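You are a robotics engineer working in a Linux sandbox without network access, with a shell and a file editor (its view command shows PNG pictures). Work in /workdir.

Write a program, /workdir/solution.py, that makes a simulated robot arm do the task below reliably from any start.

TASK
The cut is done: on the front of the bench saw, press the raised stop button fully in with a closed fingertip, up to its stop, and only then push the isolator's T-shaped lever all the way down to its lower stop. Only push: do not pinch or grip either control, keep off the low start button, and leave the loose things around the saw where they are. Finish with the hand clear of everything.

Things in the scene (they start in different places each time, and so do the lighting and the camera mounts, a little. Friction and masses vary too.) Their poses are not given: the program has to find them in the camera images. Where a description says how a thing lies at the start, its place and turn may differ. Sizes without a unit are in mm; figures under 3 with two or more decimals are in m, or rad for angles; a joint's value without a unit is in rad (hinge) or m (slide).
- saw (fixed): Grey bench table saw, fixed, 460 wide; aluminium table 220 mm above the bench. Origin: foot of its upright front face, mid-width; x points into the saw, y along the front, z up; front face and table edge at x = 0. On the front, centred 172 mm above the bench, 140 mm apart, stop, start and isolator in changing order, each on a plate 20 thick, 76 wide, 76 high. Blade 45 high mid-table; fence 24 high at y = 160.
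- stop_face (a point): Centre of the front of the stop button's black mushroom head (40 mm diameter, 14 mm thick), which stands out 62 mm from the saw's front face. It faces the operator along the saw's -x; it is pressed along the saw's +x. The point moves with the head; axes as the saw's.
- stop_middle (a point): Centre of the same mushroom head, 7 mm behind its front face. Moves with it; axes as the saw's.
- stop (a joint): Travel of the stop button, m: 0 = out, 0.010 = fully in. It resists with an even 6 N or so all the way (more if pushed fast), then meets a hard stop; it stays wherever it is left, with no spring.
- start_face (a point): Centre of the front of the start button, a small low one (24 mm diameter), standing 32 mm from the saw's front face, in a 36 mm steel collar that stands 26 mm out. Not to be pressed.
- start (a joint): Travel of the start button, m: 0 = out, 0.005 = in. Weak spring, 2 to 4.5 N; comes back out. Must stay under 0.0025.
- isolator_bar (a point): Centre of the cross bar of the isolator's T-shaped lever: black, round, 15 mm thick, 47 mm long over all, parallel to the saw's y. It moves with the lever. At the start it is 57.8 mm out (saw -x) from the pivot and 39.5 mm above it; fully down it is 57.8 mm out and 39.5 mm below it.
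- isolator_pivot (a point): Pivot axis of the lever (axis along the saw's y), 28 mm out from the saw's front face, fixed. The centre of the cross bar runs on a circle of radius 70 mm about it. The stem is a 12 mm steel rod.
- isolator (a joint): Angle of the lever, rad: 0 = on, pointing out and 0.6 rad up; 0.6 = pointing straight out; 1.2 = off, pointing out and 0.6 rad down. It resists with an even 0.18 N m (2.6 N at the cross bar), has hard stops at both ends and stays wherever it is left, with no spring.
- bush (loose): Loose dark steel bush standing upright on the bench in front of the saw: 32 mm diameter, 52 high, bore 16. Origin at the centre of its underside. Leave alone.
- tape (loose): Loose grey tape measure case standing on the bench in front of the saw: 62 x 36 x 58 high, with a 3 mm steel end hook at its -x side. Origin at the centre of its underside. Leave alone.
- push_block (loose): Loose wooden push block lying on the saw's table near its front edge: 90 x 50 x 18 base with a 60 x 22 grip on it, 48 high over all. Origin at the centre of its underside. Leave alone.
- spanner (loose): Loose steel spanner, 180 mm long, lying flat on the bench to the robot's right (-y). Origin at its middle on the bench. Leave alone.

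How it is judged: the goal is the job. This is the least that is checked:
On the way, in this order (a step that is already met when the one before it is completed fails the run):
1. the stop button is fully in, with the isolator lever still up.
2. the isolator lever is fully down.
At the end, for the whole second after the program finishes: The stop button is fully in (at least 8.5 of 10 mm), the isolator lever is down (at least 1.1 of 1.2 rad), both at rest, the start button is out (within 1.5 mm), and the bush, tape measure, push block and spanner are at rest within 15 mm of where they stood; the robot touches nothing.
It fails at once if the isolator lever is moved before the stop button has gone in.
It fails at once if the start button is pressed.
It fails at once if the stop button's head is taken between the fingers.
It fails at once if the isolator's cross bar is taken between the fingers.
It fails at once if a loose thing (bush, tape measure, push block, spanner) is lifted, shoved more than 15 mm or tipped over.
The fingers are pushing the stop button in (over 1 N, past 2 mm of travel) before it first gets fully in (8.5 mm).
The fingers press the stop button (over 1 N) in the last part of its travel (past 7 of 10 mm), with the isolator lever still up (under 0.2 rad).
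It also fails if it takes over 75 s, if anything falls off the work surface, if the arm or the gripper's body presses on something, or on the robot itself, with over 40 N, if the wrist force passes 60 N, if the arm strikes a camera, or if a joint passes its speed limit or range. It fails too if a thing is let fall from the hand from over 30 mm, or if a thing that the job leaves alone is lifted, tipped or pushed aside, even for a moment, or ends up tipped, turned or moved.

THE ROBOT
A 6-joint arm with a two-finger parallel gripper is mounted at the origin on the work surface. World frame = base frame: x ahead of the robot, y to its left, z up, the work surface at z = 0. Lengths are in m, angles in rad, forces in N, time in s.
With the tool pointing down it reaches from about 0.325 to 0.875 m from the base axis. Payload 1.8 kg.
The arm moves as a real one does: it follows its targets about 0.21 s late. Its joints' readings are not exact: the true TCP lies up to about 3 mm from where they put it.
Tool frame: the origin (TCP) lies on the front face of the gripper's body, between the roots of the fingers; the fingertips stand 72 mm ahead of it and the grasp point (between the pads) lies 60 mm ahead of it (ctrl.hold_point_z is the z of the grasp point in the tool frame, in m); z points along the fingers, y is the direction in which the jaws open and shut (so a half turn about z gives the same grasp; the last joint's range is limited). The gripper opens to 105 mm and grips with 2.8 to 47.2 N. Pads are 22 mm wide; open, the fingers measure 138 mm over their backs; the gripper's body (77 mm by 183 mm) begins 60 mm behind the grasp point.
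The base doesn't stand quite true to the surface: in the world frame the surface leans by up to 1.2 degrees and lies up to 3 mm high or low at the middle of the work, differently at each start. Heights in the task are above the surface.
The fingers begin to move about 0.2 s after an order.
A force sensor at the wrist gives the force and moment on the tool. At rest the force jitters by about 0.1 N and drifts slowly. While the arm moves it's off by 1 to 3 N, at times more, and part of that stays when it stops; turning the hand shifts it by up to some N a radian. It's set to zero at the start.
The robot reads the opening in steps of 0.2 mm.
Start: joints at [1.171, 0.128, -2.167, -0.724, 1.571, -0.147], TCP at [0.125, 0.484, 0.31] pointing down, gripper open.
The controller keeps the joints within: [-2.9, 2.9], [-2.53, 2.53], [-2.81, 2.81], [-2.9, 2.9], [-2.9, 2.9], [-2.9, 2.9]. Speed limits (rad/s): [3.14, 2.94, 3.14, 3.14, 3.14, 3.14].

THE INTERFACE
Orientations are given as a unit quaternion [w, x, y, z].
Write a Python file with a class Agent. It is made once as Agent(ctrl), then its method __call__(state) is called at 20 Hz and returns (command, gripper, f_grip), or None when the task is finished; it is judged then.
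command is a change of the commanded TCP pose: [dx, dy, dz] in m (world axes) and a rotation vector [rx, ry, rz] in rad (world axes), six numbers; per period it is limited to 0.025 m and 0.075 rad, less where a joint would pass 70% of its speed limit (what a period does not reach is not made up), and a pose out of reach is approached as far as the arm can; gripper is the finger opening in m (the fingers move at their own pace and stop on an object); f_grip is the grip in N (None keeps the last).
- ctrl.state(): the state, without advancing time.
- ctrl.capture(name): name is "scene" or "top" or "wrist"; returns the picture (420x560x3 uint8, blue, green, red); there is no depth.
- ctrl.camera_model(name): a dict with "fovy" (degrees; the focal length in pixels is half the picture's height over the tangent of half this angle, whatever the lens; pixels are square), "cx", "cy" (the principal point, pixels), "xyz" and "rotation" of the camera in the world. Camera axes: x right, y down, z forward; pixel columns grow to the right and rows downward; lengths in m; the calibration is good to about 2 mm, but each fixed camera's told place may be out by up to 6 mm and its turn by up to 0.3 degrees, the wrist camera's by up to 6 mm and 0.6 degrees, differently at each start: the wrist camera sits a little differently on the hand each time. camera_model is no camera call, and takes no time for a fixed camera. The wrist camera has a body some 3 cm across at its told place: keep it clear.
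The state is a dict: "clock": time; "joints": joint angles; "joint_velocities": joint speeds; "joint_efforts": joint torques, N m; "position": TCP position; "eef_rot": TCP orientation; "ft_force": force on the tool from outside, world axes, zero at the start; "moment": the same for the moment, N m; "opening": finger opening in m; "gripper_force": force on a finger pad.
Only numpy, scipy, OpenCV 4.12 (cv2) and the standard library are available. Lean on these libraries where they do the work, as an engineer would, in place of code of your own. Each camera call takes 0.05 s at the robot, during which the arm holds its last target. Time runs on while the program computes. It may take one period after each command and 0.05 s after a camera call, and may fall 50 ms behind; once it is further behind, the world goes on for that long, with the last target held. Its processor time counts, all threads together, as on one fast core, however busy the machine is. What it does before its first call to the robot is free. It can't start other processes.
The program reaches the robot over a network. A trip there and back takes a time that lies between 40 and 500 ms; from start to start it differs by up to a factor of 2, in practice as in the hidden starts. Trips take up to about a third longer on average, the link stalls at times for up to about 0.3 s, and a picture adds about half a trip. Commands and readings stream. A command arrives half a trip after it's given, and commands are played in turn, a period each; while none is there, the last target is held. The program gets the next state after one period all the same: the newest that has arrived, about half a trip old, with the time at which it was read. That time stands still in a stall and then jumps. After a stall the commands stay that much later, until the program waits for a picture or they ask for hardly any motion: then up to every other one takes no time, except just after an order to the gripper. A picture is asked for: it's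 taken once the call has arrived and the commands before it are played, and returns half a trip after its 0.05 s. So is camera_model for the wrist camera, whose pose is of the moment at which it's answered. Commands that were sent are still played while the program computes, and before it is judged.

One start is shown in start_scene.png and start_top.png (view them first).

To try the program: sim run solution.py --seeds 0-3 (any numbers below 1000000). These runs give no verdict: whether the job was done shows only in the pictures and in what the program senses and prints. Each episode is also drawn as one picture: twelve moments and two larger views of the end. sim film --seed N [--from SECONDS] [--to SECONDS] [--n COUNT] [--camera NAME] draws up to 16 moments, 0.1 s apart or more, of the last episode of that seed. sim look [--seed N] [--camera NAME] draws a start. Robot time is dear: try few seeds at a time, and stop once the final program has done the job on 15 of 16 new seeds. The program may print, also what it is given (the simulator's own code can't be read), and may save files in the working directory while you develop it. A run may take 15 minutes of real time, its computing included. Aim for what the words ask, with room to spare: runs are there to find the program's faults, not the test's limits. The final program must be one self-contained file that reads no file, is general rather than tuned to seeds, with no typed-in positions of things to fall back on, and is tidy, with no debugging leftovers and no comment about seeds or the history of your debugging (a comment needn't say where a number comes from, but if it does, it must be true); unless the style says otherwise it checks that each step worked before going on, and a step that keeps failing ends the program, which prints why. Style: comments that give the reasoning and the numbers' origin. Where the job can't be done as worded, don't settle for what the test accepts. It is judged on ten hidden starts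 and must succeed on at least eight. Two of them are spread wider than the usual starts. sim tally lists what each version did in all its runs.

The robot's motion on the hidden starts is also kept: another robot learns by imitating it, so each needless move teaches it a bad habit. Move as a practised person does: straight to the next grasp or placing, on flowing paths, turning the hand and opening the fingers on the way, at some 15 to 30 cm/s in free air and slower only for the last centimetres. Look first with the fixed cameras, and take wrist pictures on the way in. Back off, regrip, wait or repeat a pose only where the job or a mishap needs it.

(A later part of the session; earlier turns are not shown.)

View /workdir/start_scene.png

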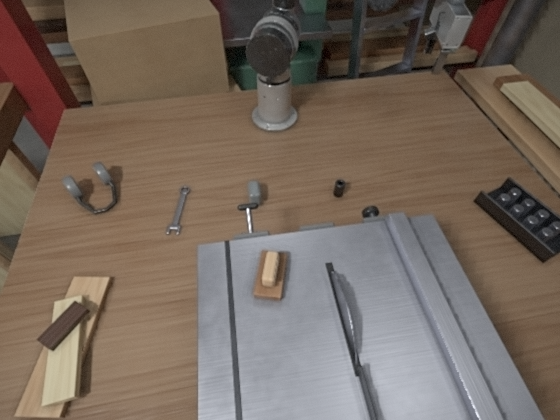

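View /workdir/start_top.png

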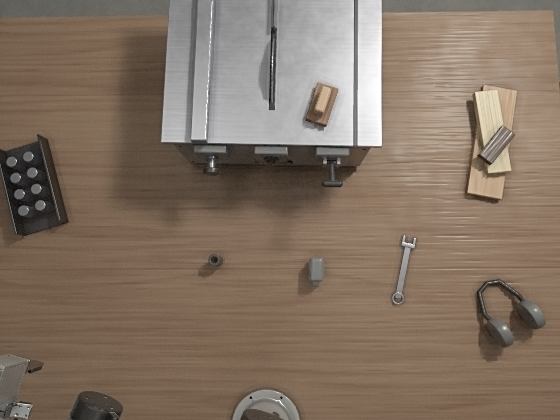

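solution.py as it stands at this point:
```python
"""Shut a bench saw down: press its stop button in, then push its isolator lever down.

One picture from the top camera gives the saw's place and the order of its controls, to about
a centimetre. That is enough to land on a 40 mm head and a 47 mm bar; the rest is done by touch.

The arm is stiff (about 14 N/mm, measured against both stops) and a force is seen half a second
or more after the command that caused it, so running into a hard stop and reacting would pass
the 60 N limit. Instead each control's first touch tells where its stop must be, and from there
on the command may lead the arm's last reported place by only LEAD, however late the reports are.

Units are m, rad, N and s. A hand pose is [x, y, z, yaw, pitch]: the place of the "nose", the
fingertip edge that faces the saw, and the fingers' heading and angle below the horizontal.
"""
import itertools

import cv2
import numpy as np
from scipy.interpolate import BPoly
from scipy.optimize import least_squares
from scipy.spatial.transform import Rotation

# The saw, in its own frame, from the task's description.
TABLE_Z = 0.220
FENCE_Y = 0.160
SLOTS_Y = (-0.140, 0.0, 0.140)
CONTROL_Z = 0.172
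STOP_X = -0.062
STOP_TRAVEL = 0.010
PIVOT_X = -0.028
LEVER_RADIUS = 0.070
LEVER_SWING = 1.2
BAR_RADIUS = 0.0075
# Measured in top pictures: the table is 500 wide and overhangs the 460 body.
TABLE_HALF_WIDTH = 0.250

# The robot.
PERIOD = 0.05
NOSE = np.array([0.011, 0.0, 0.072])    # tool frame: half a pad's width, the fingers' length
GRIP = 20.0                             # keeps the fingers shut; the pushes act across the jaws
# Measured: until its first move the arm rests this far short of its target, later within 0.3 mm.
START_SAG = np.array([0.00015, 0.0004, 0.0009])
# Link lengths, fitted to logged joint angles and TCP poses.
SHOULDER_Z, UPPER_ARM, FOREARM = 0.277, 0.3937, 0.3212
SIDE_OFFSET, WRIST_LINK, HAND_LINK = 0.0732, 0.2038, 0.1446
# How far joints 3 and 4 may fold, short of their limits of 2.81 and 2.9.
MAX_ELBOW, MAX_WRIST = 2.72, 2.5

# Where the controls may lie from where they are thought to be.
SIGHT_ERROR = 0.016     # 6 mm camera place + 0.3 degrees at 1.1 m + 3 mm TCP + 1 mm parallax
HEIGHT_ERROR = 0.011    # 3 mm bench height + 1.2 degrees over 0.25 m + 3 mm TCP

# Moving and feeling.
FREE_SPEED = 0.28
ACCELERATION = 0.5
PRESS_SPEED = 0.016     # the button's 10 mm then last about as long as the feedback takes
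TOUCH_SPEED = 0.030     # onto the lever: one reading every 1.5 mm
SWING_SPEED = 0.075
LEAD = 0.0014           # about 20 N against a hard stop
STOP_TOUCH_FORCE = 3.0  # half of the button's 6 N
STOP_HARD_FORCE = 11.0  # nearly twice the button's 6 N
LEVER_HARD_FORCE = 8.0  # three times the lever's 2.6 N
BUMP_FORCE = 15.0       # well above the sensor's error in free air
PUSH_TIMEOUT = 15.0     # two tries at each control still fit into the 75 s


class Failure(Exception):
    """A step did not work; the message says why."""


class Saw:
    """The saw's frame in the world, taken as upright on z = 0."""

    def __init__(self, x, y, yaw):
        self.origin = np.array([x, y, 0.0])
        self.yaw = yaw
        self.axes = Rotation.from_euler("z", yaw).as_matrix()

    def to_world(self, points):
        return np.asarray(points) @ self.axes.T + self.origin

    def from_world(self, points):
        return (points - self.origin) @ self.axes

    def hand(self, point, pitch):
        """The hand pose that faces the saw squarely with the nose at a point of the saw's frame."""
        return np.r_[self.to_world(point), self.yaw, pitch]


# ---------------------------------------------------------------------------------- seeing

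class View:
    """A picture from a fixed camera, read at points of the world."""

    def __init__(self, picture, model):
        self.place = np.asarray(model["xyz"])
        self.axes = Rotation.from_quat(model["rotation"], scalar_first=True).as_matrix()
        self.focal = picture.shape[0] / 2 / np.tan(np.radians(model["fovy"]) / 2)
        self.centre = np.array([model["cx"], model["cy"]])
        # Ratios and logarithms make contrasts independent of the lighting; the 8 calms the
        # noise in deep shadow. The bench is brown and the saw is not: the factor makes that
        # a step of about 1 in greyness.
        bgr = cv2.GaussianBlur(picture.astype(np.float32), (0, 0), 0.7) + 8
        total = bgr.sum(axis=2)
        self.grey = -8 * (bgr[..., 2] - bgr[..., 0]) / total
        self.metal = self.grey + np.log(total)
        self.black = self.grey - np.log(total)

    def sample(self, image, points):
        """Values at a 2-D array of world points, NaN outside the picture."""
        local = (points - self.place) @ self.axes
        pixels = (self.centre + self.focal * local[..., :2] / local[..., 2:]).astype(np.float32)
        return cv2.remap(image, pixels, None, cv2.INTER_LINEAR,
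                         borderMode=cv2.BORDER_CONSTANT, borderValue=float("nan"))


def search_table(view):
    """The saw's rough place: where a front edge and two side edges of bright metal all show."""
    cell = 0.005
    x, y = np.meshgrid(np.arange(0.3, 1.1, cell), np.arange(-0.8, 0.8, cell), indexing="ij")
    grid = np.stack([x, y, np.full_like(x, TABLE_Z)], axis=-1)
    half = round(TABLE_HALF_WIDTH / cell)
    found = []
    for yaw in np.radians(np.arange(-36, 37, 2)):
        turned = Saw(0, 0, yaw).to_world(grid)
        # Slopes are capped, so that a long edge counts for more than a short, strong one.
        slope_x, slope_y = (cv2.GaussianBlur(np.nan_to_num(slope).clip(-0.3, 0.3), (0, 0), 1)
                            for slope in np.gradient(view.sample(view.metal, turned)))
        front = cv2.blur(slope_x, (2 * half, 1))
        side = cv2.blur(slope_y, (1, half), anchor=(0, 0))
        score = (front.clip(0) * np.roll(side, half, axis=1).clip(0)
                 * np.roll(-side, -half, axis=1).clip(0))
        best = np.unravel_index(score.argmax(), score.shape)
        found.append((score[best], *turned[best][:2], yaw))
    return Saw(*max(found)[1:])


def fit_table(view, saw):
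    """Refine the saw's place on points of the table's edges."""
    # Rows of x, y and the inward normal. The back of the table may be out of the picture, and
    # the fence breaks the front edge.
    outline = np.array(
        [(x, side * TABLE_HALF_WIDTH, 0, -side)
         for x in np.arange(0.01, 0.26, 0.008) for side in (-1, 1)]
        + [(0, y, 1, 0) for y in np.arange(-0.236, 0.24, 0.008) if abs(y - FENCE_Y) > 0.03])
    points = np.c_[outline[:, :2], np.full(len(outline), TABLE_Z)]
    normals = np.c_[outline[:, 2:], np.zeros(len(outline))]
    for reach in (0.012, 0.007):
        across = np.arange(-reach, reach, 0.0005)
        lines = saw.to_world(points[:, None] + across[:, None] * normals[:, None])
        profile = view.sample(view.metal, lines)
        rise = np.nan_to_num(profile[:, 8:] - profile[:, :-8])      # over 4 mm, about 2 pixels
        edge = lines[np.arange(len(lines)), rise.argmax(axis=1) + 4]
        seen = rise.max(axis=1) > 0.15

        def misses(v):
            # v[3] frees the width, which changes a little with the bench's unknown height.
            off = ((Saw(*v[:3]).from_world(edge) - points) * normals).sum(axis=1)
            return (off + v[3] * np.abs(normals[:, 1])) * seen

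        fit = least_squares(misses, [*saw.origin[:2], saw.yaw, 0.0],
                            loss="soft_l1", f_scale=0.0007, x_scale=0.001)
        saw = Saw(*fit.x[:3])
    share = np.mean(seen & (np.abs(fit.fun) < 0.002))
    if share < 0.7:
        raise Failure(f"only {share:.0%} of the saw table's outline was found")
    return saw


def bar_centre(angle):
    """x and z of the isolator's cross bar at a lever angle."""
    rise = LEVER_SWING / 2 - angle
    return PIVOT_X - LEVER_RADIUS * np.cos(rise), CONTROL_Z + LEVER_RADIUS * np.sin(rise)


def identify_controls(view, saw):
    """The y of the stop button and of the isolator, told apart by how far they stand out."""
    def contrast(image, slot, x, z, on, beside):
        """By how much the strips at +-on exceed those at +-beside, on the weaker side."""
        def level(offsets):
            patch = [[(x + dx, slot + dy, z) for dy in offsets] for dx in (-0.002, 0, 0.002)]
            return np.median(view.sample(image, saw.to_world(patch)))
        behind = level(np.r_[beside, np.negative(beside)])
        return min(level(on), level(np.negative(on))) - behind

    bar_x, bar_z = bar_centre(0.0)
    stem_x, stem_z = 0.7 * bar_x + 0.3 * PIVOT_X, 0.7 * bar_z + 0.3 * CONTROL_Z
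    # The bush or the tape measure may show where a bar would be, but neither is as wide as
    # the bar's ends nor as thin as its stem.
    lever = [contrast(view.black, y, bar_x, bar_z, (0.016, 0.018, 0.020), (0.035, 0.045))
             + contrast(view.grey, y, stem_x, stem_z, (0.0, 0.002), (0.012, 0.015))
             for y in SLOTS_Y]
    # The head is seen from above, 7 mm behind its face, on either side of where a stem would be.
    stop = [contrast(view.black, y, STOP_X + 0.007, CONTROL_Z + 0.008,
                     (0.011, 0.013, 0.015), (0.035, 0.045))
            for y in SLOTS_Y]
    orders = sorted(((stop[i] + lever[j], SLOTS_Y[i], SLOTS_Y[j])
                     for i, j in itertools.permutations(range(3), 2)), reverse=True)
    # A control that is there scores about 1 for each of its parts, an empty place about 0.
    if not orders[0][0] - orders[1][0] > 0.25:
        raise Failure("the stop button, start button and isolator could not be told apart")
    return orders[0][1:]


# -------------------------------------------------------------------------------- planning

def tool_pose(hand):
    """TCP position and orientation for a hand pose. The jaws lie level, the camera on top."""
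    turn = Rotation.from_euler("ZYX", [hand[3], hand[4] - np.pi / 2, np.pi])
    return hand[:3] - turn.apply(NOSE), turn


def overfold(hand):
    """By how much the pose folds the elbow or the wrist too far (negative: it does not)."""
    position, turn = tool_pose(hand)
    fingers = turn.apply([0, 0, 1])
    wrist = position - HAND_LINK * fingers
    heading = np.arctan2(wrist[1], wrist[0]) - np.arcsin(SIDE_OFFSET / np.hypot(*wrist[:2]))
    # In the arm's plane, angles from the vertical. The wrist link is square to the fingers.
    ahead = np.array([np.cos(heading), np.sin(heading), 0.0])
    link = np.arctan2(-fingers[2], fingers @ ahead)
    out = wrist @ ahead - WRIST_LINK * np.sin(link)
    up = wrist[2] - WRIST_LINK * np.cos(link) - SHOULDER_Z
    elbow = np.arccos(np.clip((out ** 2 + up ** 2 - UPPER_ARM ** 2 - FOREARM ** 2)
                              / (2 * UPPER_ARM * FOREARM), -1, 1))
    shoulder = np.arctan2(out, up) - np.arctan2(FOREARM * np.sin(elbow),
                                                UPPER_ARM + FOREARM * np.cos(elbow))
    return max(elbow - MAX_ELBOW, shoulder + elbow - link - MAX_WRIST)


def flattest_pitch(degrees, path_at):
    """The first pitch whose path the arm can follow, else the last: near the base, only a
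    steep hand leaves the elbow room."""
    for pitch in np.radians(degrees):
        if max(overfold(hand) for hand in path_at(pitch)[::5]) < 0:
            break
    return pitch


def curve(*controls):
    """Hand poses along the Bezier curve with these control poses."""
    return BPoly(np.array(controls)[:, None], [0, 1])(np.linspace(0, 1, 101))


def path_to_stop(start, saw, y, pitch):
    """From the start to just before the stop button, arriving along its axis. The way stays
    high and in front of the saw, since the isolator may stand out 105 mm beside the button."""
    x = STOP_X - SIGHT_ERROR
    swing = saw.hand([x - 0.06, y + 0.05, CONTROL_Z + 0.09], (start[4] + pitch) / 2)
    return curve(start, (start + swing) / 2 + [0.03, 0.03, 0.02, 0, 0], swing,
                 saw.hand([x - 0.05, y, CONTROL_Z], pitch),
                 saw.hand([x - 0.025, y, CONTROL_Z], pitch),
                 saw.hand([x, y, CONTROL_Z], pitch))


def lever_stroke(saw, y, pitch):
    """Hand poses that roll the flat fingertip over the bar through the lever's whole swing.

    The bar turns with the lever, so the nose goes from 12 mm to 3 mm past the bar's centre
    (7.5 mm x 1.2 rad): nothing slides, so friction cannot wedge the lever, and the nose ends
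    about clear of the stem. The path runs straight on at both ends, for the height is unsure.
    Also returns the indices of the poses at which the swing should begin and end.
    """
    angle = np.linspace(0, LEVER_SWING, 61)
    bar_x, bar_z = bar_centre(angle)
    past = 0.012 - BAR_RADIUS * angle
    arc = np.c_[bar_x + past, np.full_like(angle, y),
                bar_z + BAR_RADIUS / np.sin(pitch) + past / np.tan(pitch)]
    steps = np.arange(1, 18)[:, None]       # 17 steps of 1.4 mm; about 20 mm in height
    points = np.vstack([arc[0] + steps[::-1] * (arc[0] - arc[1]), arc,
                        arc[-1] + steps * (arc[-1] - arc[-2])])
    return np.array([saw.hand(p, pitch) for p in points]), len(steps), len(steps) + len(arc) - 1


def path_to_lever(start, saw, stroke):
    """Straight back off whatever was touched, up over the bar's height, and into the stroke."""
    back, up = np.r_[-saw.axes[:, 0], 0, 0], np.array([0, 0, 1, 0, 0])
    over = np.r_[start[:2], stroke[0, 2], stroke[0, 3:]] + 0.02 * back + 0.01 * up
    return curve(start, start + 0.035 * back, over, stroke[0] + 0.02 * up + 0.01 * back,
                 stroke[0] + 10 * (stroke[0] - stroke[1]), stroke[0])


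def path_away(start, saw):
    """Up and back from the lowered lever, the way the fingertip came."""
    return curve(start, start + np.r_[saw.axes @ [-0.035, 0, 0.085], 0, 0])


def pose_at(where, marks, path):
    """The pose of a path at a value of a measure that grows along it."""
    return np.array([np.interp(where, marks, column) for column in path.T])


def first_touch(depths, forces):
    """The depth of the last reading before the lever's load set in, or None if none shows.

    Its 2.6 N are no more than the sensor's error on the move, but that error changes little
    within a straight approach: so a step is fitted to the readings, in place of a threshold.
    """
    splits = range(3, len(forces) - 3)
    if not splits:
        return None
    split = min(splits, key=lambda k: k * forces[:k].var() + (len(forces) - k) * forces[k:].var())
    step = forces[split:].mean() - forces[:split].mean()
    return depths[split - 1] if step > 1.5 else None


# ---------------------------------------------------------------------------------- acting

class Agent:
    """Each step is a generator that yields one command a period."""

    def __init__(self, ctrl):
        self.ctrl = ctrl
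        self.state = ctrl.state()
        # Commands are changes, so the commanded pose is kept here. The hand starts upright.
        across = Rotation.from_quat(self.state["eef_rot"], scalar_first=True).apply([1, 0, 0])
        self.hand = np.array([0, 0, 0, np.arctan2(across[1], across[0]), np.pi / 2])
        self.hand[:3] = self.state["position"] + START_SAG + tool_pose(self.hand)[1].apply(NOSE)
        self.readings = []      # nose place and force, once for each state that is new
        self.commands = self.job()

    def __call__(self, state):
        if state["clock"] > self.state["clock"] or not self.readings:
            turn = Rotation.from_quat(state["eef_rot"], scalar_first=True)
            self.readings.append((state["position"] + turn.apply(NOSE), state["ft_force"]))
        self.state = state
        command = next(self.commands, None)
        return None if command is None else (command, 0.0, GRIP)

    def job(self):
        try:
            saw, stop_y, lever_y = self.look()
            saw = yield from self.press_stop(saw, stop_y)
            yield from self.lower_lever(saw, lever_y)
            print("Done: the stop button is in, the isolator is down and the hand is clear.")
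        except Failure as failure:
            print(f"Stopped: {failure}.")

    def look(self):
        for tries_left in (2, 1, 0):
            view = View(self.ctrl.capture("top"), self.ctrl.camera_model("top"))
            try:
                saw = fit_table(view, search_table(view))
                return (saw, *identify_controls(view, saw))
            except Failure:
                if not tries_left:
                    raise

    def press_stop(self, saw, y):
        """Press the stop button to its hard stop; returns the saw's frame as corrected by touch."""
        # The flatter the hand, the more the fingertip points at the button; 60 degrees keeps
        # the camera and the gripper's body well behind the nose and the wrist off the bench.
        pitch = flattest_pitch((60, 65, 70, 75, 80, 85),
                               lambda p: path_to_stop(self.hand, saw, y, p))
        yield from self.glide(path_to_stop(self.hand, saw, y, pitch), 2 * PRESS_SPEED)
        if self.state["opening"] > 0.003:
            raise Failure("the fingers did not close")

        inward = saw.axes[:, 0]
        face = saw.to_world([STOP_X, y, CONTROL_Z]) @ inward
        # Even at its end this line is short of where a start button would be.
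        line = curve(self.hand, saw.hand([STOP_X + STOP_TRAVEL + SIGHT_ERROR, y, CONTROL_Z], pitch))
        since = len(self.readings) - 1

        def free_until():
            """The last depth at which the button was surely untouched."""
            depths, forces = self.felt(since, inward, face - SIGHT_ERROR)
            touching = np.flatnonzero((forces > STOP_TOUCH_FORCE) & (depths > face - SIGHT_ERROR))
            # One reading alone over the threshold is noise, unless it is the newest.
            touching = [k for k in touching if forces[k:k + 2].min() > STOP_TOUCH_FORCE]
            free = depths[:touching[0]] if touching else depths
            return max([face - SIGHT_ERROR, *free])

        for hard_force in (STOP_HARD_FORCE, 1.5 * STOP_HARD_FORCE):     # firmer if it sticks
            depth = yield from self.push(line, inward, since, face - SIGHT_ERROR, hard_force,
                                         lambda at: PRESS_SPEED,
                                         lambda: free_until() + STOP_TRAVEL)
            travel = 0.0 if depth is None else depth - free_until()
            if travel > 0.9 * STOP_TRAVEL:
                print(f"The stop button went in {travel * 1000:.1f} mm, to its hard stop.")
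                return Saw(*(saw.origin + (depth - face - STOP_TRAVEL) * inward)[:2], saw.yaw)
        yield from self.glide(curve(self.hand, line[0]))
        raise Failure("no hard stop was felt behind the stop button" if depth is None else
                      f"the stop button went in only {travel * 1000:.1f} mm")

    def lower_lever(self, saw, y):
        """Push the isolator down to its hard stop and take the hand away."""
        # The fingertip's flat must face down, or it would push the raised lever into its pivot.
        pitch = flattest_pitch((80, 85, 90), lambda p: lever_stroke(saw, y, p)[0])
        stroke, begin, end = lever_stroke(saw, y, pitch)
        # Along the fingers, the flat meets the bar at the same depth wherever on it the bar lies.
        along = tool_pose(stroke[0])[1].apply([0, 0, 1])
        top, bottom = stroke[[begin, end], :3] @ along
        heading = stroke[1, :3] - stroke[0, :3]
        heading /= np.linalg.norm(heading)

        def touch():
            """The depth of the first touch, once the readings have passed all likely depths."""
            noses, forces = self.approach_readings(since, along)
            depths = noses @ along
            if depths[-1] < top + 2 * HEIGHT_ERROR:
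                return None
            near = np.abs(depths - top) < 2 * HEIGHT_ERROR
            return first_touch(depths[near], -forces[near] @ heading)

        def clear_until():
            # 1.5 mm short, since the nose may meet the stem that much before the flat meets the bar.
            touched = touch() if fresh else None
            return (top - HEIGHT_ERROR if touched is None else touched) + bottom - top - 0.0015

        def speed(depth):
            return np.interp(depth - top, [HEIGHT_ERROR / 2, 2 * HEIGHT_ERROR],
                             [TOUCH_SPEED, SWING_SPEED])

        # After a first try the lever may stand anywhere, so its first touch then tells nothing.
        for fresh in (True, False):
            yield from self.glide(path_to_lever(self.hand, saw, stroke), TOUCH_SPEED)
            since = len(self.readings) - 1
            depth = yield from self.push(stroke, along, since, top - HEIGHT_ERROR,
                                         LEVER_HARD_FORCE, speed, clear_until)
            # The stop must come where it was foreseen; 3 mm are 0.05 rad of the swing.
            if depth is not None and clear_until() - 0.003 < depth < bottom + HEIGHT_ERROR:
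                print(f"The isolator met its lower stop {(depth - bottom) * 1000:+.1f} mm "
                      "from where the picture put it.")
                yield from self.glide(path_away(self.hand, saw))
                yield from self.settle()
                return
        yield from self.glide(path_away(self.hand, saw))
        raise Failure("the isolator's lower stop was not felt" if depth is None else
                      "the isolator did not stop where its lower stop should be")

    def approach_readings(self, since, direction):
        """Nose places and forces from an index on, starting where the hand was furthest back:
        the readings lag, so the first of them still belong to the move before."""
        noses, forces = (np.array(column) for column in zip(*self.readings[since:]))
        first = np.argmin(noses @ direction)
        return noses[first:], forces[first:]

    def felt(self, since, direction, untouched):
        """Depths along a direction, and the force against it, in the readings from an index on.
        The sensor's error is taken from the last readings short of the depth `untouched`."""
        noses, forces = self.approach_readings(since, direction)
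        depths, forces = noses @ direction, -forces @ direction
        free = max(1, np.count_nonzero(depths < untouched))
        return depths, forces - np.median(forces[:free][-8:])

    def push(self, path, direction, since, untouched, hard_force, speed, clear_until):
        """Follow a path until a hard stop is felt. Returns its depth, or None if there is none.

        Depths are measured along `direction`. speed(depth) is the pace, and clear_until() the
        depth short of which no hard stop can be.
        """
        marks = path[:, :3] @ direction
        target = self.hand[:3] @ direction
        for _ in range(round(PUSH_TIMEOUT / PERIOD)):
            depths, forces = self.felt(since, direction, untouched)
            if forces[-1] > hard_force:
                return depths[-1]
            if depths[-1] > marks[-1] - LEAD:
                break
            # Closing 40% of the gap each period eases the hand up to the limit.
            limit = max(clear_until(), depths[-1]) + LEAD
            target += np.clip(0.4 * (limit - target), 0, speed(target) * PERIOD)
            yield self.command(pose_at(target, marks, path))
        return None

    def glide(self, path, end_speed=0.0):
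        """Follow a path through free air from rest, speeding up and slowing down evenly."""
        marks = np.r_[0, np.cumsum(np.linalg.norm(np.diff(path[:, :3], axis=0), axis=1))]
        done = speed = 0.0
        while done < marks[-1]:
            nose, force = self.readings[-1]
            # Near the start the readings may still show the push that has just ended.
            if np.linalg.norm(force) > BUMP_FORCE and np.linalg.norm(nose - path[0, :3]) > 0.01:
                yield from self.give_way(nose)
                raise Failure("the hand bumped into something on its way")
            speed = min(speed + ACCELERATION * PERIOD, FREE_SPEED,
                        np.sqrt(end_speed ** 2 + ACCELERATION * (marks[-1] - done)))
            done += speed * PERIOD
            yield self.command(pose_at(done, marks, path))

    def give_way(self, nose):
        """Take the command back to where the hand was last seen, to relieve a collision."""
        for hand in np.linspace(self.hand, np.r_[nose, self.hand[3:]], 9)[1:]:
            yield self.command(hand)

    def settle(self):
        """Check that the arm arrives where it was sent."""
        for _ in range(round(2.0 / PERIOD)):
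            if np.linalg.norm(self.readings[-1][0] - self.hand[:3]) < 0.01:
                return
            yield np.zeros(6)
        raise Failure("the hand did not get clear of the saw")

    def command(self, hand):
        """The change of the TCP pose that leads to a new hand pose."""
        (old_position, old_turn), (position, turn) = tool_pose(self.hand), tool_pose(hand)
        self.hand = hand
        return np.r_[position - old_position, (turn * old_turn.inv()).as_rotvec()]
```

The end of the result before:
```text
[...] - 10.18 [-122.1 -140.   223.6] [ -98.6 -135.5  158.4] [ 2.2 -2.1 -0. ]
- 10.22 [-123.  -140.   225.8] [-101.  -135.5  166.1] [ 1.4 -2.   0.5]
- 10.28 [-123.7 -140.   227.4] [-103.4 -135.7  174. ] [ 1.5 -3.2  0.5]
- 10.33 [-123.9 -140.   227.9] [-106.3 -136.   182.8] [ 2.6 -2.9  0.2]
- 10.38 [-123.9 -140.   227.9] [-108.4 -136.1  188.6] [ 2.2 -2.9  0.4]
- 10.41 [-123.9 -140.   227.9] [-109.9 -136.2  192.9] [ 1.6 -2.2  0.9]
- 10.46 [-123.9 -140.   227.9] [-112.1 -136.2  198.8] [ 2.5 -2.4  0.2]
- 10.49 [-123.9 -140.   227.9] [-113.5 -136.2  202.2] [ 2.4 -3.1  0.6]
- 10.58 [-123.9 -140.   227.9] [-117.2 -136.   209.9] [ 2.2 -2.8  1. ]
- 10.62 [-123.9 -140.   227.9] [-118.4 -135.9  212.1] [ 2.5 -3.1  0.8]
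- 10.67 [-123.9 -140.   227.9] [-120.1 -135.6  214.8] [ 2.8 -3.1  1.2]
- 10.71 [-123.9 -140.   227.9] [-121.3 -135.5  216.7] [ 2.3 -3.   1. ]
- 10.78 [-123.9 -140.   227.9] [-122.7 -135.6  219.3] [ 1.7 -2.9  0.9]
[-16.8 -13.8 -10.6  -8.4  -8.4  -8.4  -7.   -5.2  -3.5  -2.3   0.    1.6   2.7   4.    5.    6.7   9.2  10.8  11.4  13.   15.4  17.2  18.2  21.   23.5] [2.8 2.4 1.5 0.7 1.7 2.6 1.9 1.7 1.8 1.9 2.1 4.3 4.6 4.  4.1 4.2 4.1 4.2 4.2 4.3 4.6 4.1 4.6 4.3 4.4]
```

```bash
cd /workdir; python3 - <<'E'
s=open('solution.py').read()
def rep(a,b):
    global s
    assert s.count(a)==1,a
    s=s.replace(a,b)
rep('''the 60 N limit. Instead each control's first touch tells where its stop must be, and from there
on the command may lead the arm's last reported place by only LEAD, however late the reports are.
''','''the 60 N limit. Instead each control's first touch tells where its stop must be; the hand
brakes for that place and creeps the last millimetres until the stop is felt.
''')
rep('''LEAD = 0.0014           # about 20 N against a hard stop
''','''BRAKING_TIME = 0.25     # the arm overshot by 3 mm when braked in half this time
CREEP_SPEED = 0.003     # about LEAD in the half second that the feedback takes
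LEAD = 0.0014           # how far the command should lead the last reading: 20 N at a hard stop
CRAWL_SPEED = 0.0008    # beyond LEAD; not zero, since joint friction can hold the arm that far back
''')
rep('''            # Closing 40% of the gap each period eases the hand up to the limit.
            limit = max(clear_until(), depths[-1]) + LEAD
            target += np.clip(0.4 * (limit - target), 0, speed(target) * PERIOD)
''','''            clear = clear_until()
            creep = CREEP_SPEED if target < max(clear, depths[-1]) + LEAD else CRAWL_SPEED
            target += PERIOD * min(speed(target), creep + max(0, clear - target) / BRAKING_TIME)
''')
rep('''            if depths[-1] > marks[-1] - LEAD:
                break
''','''            if depths[-1] > marks[-1] - 2 * LEAD:
                break
''')
a=s.index('        """Follow a path through free air'); b=s.index('        done = speed = 0.0')
s=s[:a]+'''        """Follow a path through free air, starting from rest."""
        marks, limits = speed_limits(path, end_speed)
'''+s[b:]
rep('''            speed = min(speed + ACCELERATION * PERIOD, FREE_SPEED,
                        np.sqrt(end_speed ** 2 + ACCELERATION * (marks[-1] - done)))
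''','''            speed = min(speed + ACCELERATION * PERIOD, np.interp(done, marks, limits))
''')
rep("def glide(self, path, end_speed=0.0)","def glide(self, path, end_speed=0.01)")
rep('''def pose_at(''','''def speed_limits(path, end_speed):
    """Distances along a path, and the speeds there from which its bends and its end can be taken
    within ACCELERATION. Braking gets half of that, since it may coincide with a bend."""
    steps = np.diff(path[:, :3], axis=0)
    lengths = np.linalg.norm(steps, axis=1) + 1e-9
    bends = np.linalg.norm(np.diff(steps / lengths[:, None], axis=0), axis=1) / lengths[1:]
    limits = np.r_[FREE_SPEED, np.sqrt(ACCELERATION / (bends + 1e-9)).clip(0, FREE_SPEED), end_speed]
    for k in reversed(range(len(steps))):
        limits[k] = min(limits[k], np.sqrt(limits[k + 1] ** 2 + ACCELERATION * lengths[k]))
    return np.r_[0, np.cumsum(lengths)], limits


def pose_at(''')
rep('''stroke[0] + 0.02 * up + 0.01 * back,
                 stroke[0] + 10 * (stroke[0] - stroke[1]), stroke[0])''','''stroke[0] + 0.025 * up + 0.01 * back,
                 stroke[0] + 8 * (stroke[0] - stroke[1]), stroke[0])''')
rep("ACCELERATION = 0.5","ACCELERATION = 0.6")
open('solution.py','w').write(s)
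E
cat solution.py wrap.txt > dev.py; sim run dev.py --seeds 6-10
```

```text
seed 6: ran (13.92 s, 0.11 s of it while the program computed)
  peaks (forces smoothed over 0.04 s; joint_speed as a share of its limit): {'wrist_N': 20.83, 'joint_speed': 0.3}
  printed:
      push end t=6.73 depth-clear 0.9 pitch 75
    The stop button went in 10.9 mm, to its hard stop.
      push end t=11.22 depth-clear 1.7 pitch 80
    The isolator met its lower stop -4.7 mm from where the picture put it.
    Done: the stop button is in, the isolator is down and the hand is clear.
       551_-78 0.01 0.0 0.14
seed 7: ran (14.0 s, 0.1 s of it while the program computed)
  peaks (forces smoothed over 0.04 s; joint_speed as a share of its limit): {'wrist_N': 19.44, 'joint_speed': 0.34}
  printed:
      push end t=6.03 depth-clear 0.4 pitch 75
    The stop button went in 10.4 mm, to its hard stop.
      push end t=11.22 depth-clear 2.8 pitch 80
    The isolator met its lower stop -6.6 mm from where the picture put it.
    Done: the stop button is in, the isolator is down and the hand is clear.
       529_118 0.04 -0.14 0.14
seed 8: ran (13.7 s, 0.1 s of it while the program computed)
  peaks (forces smoothed over 0.04 s; joint_speed as a share of its limit): {'wrist_N': 26.96, 'joint_speed': 0.54}
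  printed:
      push end t=6.38 depth-clear 0.7 pitch 65
    The stop button went in 10.7 mm, to its hard stop.
      push end t=10.78 depth-clear 1.8 pitch 80
    The isolator met its lower stop -1.1 mm from where the picture put it.
    Done: the stop button is in, the isolator is down and the hand is clear.
       565_87 0.28 0.0 0.14
seed 9: ran (12.18 s, 0.11 s of it while the program computed)
  peaks (forces smoothed over 0.04 s; joint_speed as a share of its limit): {'wrist_N': 22.64, 'joint_speed': 0.53}
  printed:
      push end t=4.70 depth-clear 1.1 pitch 65
    The stop button went in 11.1 mm, to its hard stop.
      push end t=9.56 depth-clear 1.6 pitch 80
    The isolator met its lower stop -1.3 mm from where the picture put it.
    Done: the stop button is in, the isolator is down and the hand is clear.
       531_75 0.14 0.14 -0.14
seed 10: ran (13.36 s, 0.12 s of it while the program computed)
  peaks (forces smoothed over 0.04 s; joint_speed as a share of its limit): {'wrist_N': 21.02, 'joint_speed': 0.35}
  printed:
      push end t=6.10 depth-clear 0.3 pitch 75
    The stop button went in 10.3 mm, to its hard stop.
      push end t=10.65 depth-clear 2.2 pitch 80
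    The isolator met its lower stop -4.2 mm from where the picture put it.
    Done: the stop button is in, the isolator is down and the hand is clear.
       537_-80 -0.25 0.0 0.14
seed 6 drawn, picture: /workdir/pics/film_22_6.png
seed 7 drawn, picture: /workdir/pics/film_22_7.png
seed 8 drawn, picture: /workdir/pics/film_22_8.png
seed 9 drawn, picture: /workdir/pics/film_22_9.png
seed 10 drawn, picture: /workdir/pics/film_22_10.png
5 run
```

```bash
cd /workdir; sim film --seed 7 --from 4.5 --to 12 --n 16 --camera wrist; cat > an3.py <<'E'
import pickle,glob,sys,os,numpy as np, solution as S
from scipy.spatial.transform import Rotation
np.set_printoptions(precision=1,suppress=True,linewidth=200)
for f in sorted(glob.glob('logs/*'),key=os.path.getmtime):
    log,o,yaw,L=pickle.load(open(f,'rb')); saw=S.Saw(*o[:2],yaw); out=[]
    for i in range(1,len(log)):
        if log[i-1][2] and not log[i][2]:
            s=log[i][0]; out.append(saw.from_world(s['position']+Rotation.from_quat(s['eef_rot'],scalar_first=True).apply(S.NOSE))*1e3)
            out.append('pk%.0f'%max(np.linalg.norm(l[0]['ft_force']) for l in log[i:i+20]))
    d,ff,r=L['ft']; print(f,*out,'step %.1f sd %.2f'%(ff[d>r].mean()-ff[d<=r].mean(),ff[d<=r].std()) if r else None)
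E
python3 an3.py
```

```text
picture: /workdir/pics/part_0_7.png
logs/590_16.pkl [-56.9   0.2 169.6] pk18 [ -91.7 -138.7  141.8] pk32 step 2.4 sd 0.54
logs/568_-33.pkl [-57.8   0.3 172. ] pk20 [-91.3 140.4 142.9] pk19 step 2.4 sd 0.38
logs/583_87.pkl [-46.6 140.1 171.6] pk18 [-80.   -0.1 141.3] pk29 step 2.4 sd 0.31
logs/531_75.pkl [-59.4 140.  171.3] pk24 [ -92.4 -139.4  141.5] pk21 step 2.4 sd 0.41
logs/551_-78.pkl [-50.3  -0.  171.6] pk18 [-84.6 140.5 144.7] pk21 step 2.5 sd 0.56
logs/565_87.pkl [-51.6   0.1 171.7] pk19 [-85.  140.  141.3] pk27 step 2.5 sd 0.40
logs/529_118.pkl [ -49.  -139.9  171.8] pk20 [-83.6 139.9 146.6] pk18 step 2.5 sd 0.40
logs/537_-80.pkl [-52.1  -0.9 171.5] pk21 [-86.5 140.3 144.3] pk21 step 2.2 sd 0.45
```

View /workdir/pics/part_0_7.png

```bash
cd /workdir; python3 - <<'E'
import cv2,numpy as np,glob
T=[cv2.resize(cv2.imread(f)[675:,:600],(480,360)) for f in sorted(glob.glob('pics/film_22_*'))+sorted(glob.glob('pics/film_17_[12]*'))]
T+= [T[0]*0]*(8-len(T))
cv2.imwrite('e.png',np.vstack([np.hstack(T[:4]),np.hstack(T[4:])]))
E
```

View /workdir/e.png

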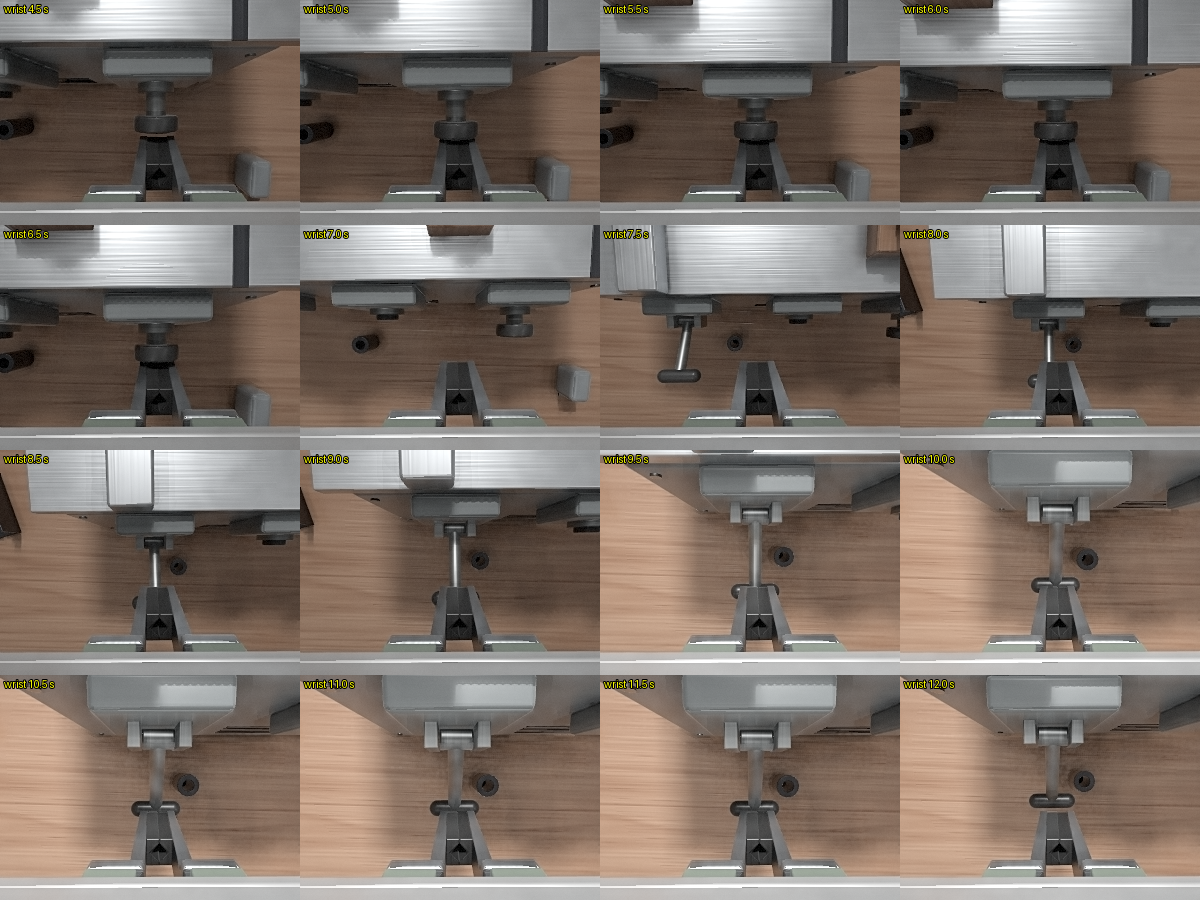

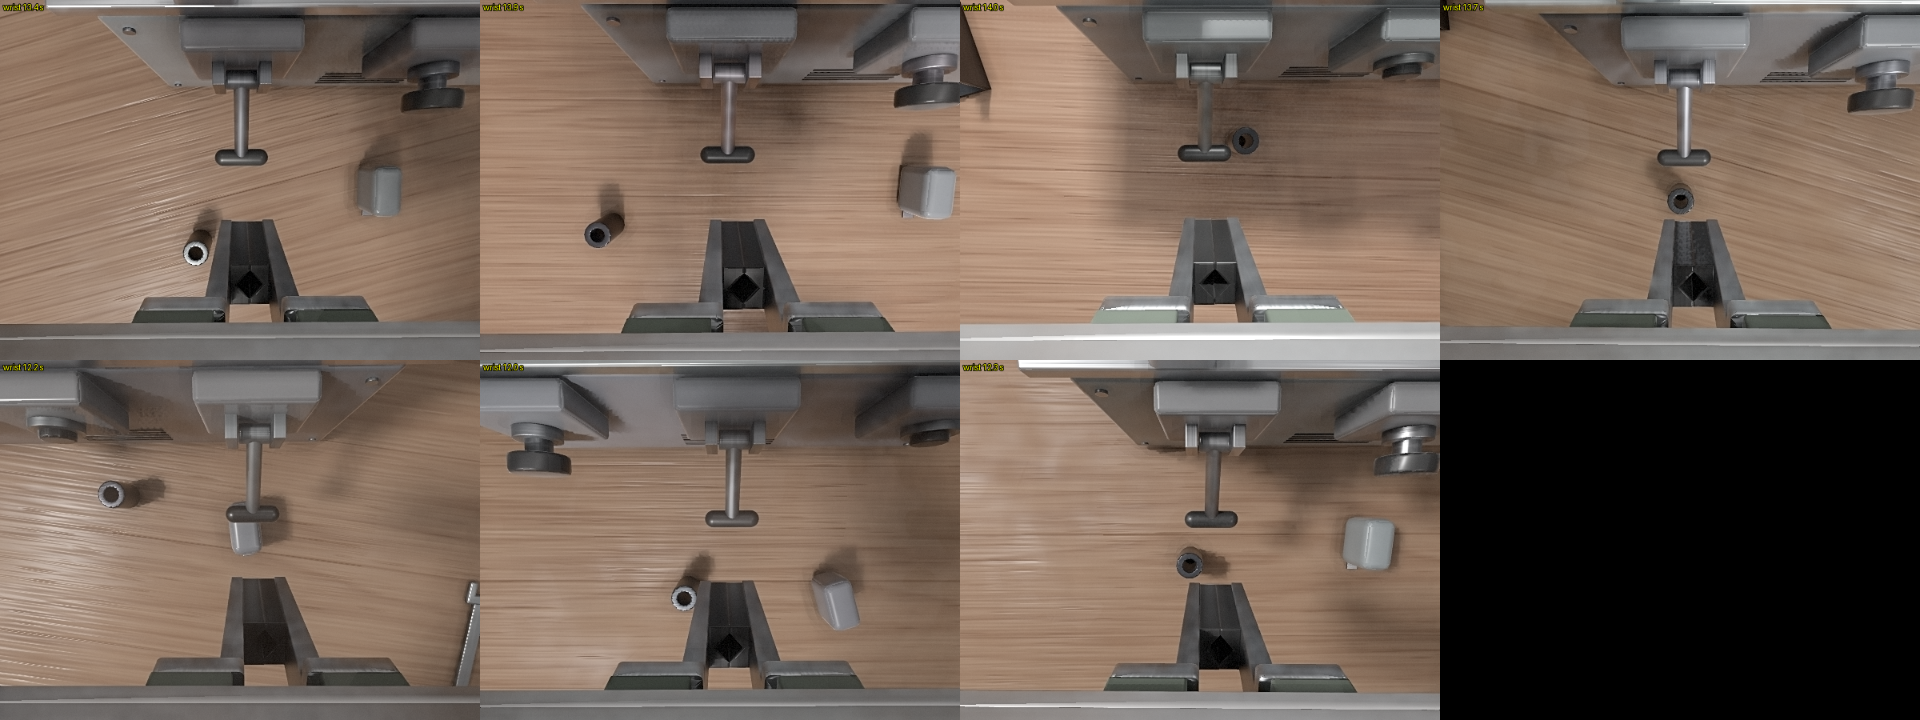

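```bash
cd /workdir; python3 - <<'E'
s=open('solution.py').read()
def rep(a,b):
    global s
    assert s.count(a)==1,a
    s=s.replace(a,b)
rep("past = 0.012","past = 0.014")
rep('''so the nose goes from 12 mm to 3 mm past the bar's centre
    (7.5 mm x 1.2 rad): nothing slides, so friction cannot wedge the lever, and the nose ends
    about clear of the stem. The path runs straight on at both ends, for the height is unsure.''','''so the nose goes from 14 mm to 5 mm past the bar's centre
    (7.5 mm x 1.2 rad): nothing slides, so friction cannot wedge the lever, and the bar stays
    under the 22 mm flat. The path runs straight on at both ends, for the height is unsure.''')
rep("# 1.5 mm short, since the nose may meet the stem that much before the flat meets the bar.","# 2.5 mm short: near the end the nose comes to rest on the stem, that much higher.")
rep("bottom - top - 0.0015","bottom - top - 0.0025")
rep("# the arm overshot by 3 mm when braked in half this time","# measured: braked twice as hard, the arm overshoots by 3 mm")
open('solution.py','w').write(s)
open('s_dbg.py','w').write(s.replace("    # A control that is there","    print(np.round(lever,2),np.round(stop,2),'margin %.2f'%(orders[0][0]-orders[1][0]))\n    # A control that is there").replace("    if share < 0.7","    print('share %.2f'%share,end=' ')\n    if share < 0.7"))
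E
cat > t3.py <<'E'
import pickle,glob,sys,numpy as np, s_dbg as S
for f in sorted(glob.glob(sys.argv[1])):
    v=S.View(*pickle.load(open(f,'rb'))['top']); print(f,end=' ')
    S.identify_controls(v,S.fit_table(v,S.search_table(v)))
E
python3 t3.py 'data/p*'
python3 - <<'E'
import pickle,numpy as np
np.set_printoptions(linewidth=200)
log=pickle.load(open('/workdir/logs/529_118.pkl','rb'))[0]
H=np.array([l[1] for l in log]); print(np.round(np.linalg.norm(np.diff(H[:,:3],axis=0),axis=1)/.05*1000).astype(int)); print(abs(np.diff(H[:,3:],axis=0)).max(0))
E
cat solution.py wrap.txt > dev.py; cat >> dev.py <<'E'
_B=Agent
class Agent(_B):
    n=0
    def push(s,*a):
        r=yield from super().push(*a); s.n+=1
        return None if s.n==2 else r
E
sim run dev.py --seeds 3
```

```text
data/p0.pkl share 0.99 [0.   1.26 0.06] [-0.01  0.02  1.01] margin 1.02
data/p1.pkl share 0.98 [ 1.33  0.02 -0.01] [ 0.04  0.87 -0.  ] margin 0.87
data/p10.pkl share 0.99 [ 0.01 -0.07  1.01] [-0.01  0.82  0.03] margin 0.83
data/p11.pkl share 0.99 [ 0.05  1.43 -0.  ] [1.   0.09 0.  ] margin 1.00
data/p2.pkl share 1.00 [0.04 0.03 1.14] [0.03 0.43 0.04] margin 0.40
data/p3.pkl share 1.00 [-0.04  0.01  1.05] [0.77 0.   0.22] margin 0.76
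data/p4.pkl share 0.97 [ 1.21 -0.03  0.02] [ 0.07  0.93 -0.01] margin 0.93
data/p5.pkl share 0.99 [-0.01  1.36 -0.01] [-0.02  0.03  0.88] margin 0.90
data/p6.pkl share 0.97 [-0.12 -0.03  1.27] [0.   0.81 0.02] margin 0.81
data/p7.pkl share 0.99 [ 1.43  0.49 -0.02] [0.05 0.05 0.75] margin 0.70
data/p8.pkl share 1.00 [-0.05 -0.15  1.45] [ 0.84 -0.01 -0.  ] margin 0.84
data/p9.pkl share 0.99 [0.01 0.09 1.61] [0.01 1.02 0.05] margin 1.01
[ 60  90 120 150 180 210 240 270 280 280 280 280 280 280 280 280 280 280 280 280 280 280 280 280 280 280 280 280 280 280 280 280 280 280 280 280 280 280 280 280 274 259 243 228 212 197 181 165 150
 134 118 102  86  69  52   4  16  16  16  16  16  16  16  16  16  14  11  10  11  15  16  16  16  16  16  16  16  15  14  15  15  14  15  15  15  15  15  15  15  15  15  12   9   8   6   5   4   3
   3   3   3   3   3   3   3   3   3   1   1   1   1   3   1   1  30  60  90  91 100 121 151 181 211 241 271 280 280 280 280 280 280 280 280 277 261 246 230 215 199 183 168 152 136 120 104  88  71
  53  40  45  45  45  45  45  45  45  45  45  45  45  45  44  43  42  41  44  49  55  60  67  74  82  82  80  79  78  77  76  75  73  59  47  38  30  24  19  15  12  10   8   6   5   4   3   3   3
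   3   3   3   3   3   3   3   3   3   3   3   3   3   3   3   3   3   3   3   3   3   3  30  60  90 120 150 180 191 175 159 144 128 112  95  79  62  45  19   0   0   0   0   0   0   0   0   0   0]
[0.03354093 0.00864013]
seed 3: ran (24.33 s, 0.12 s of it while the program computed)
  peaks (forces smoothed over 0.04 s; joint_speed as a share of its limit): {'wrist_N': 20.42, 'joint_speed': 0.4}
  printed:
      push end t=6.53 depth-clear 0.7 pitch 60
    The stop button went in 10.7 mm, to its hard stop.
      push end t=12.50 depth-clear 3.3 pitch 80
      push end t=21.58 depth-clear 14.3 pitch 80
    The isolator met its lower stop +0.8 mm from where the picture put it.
    Done: the stop button is in, the isolator is down and the hand is clear.
       588_21 0.11 -0.14 0.14
seed 3 drawn, picture: /workdir/pics/film_23_3.png
1 run
```

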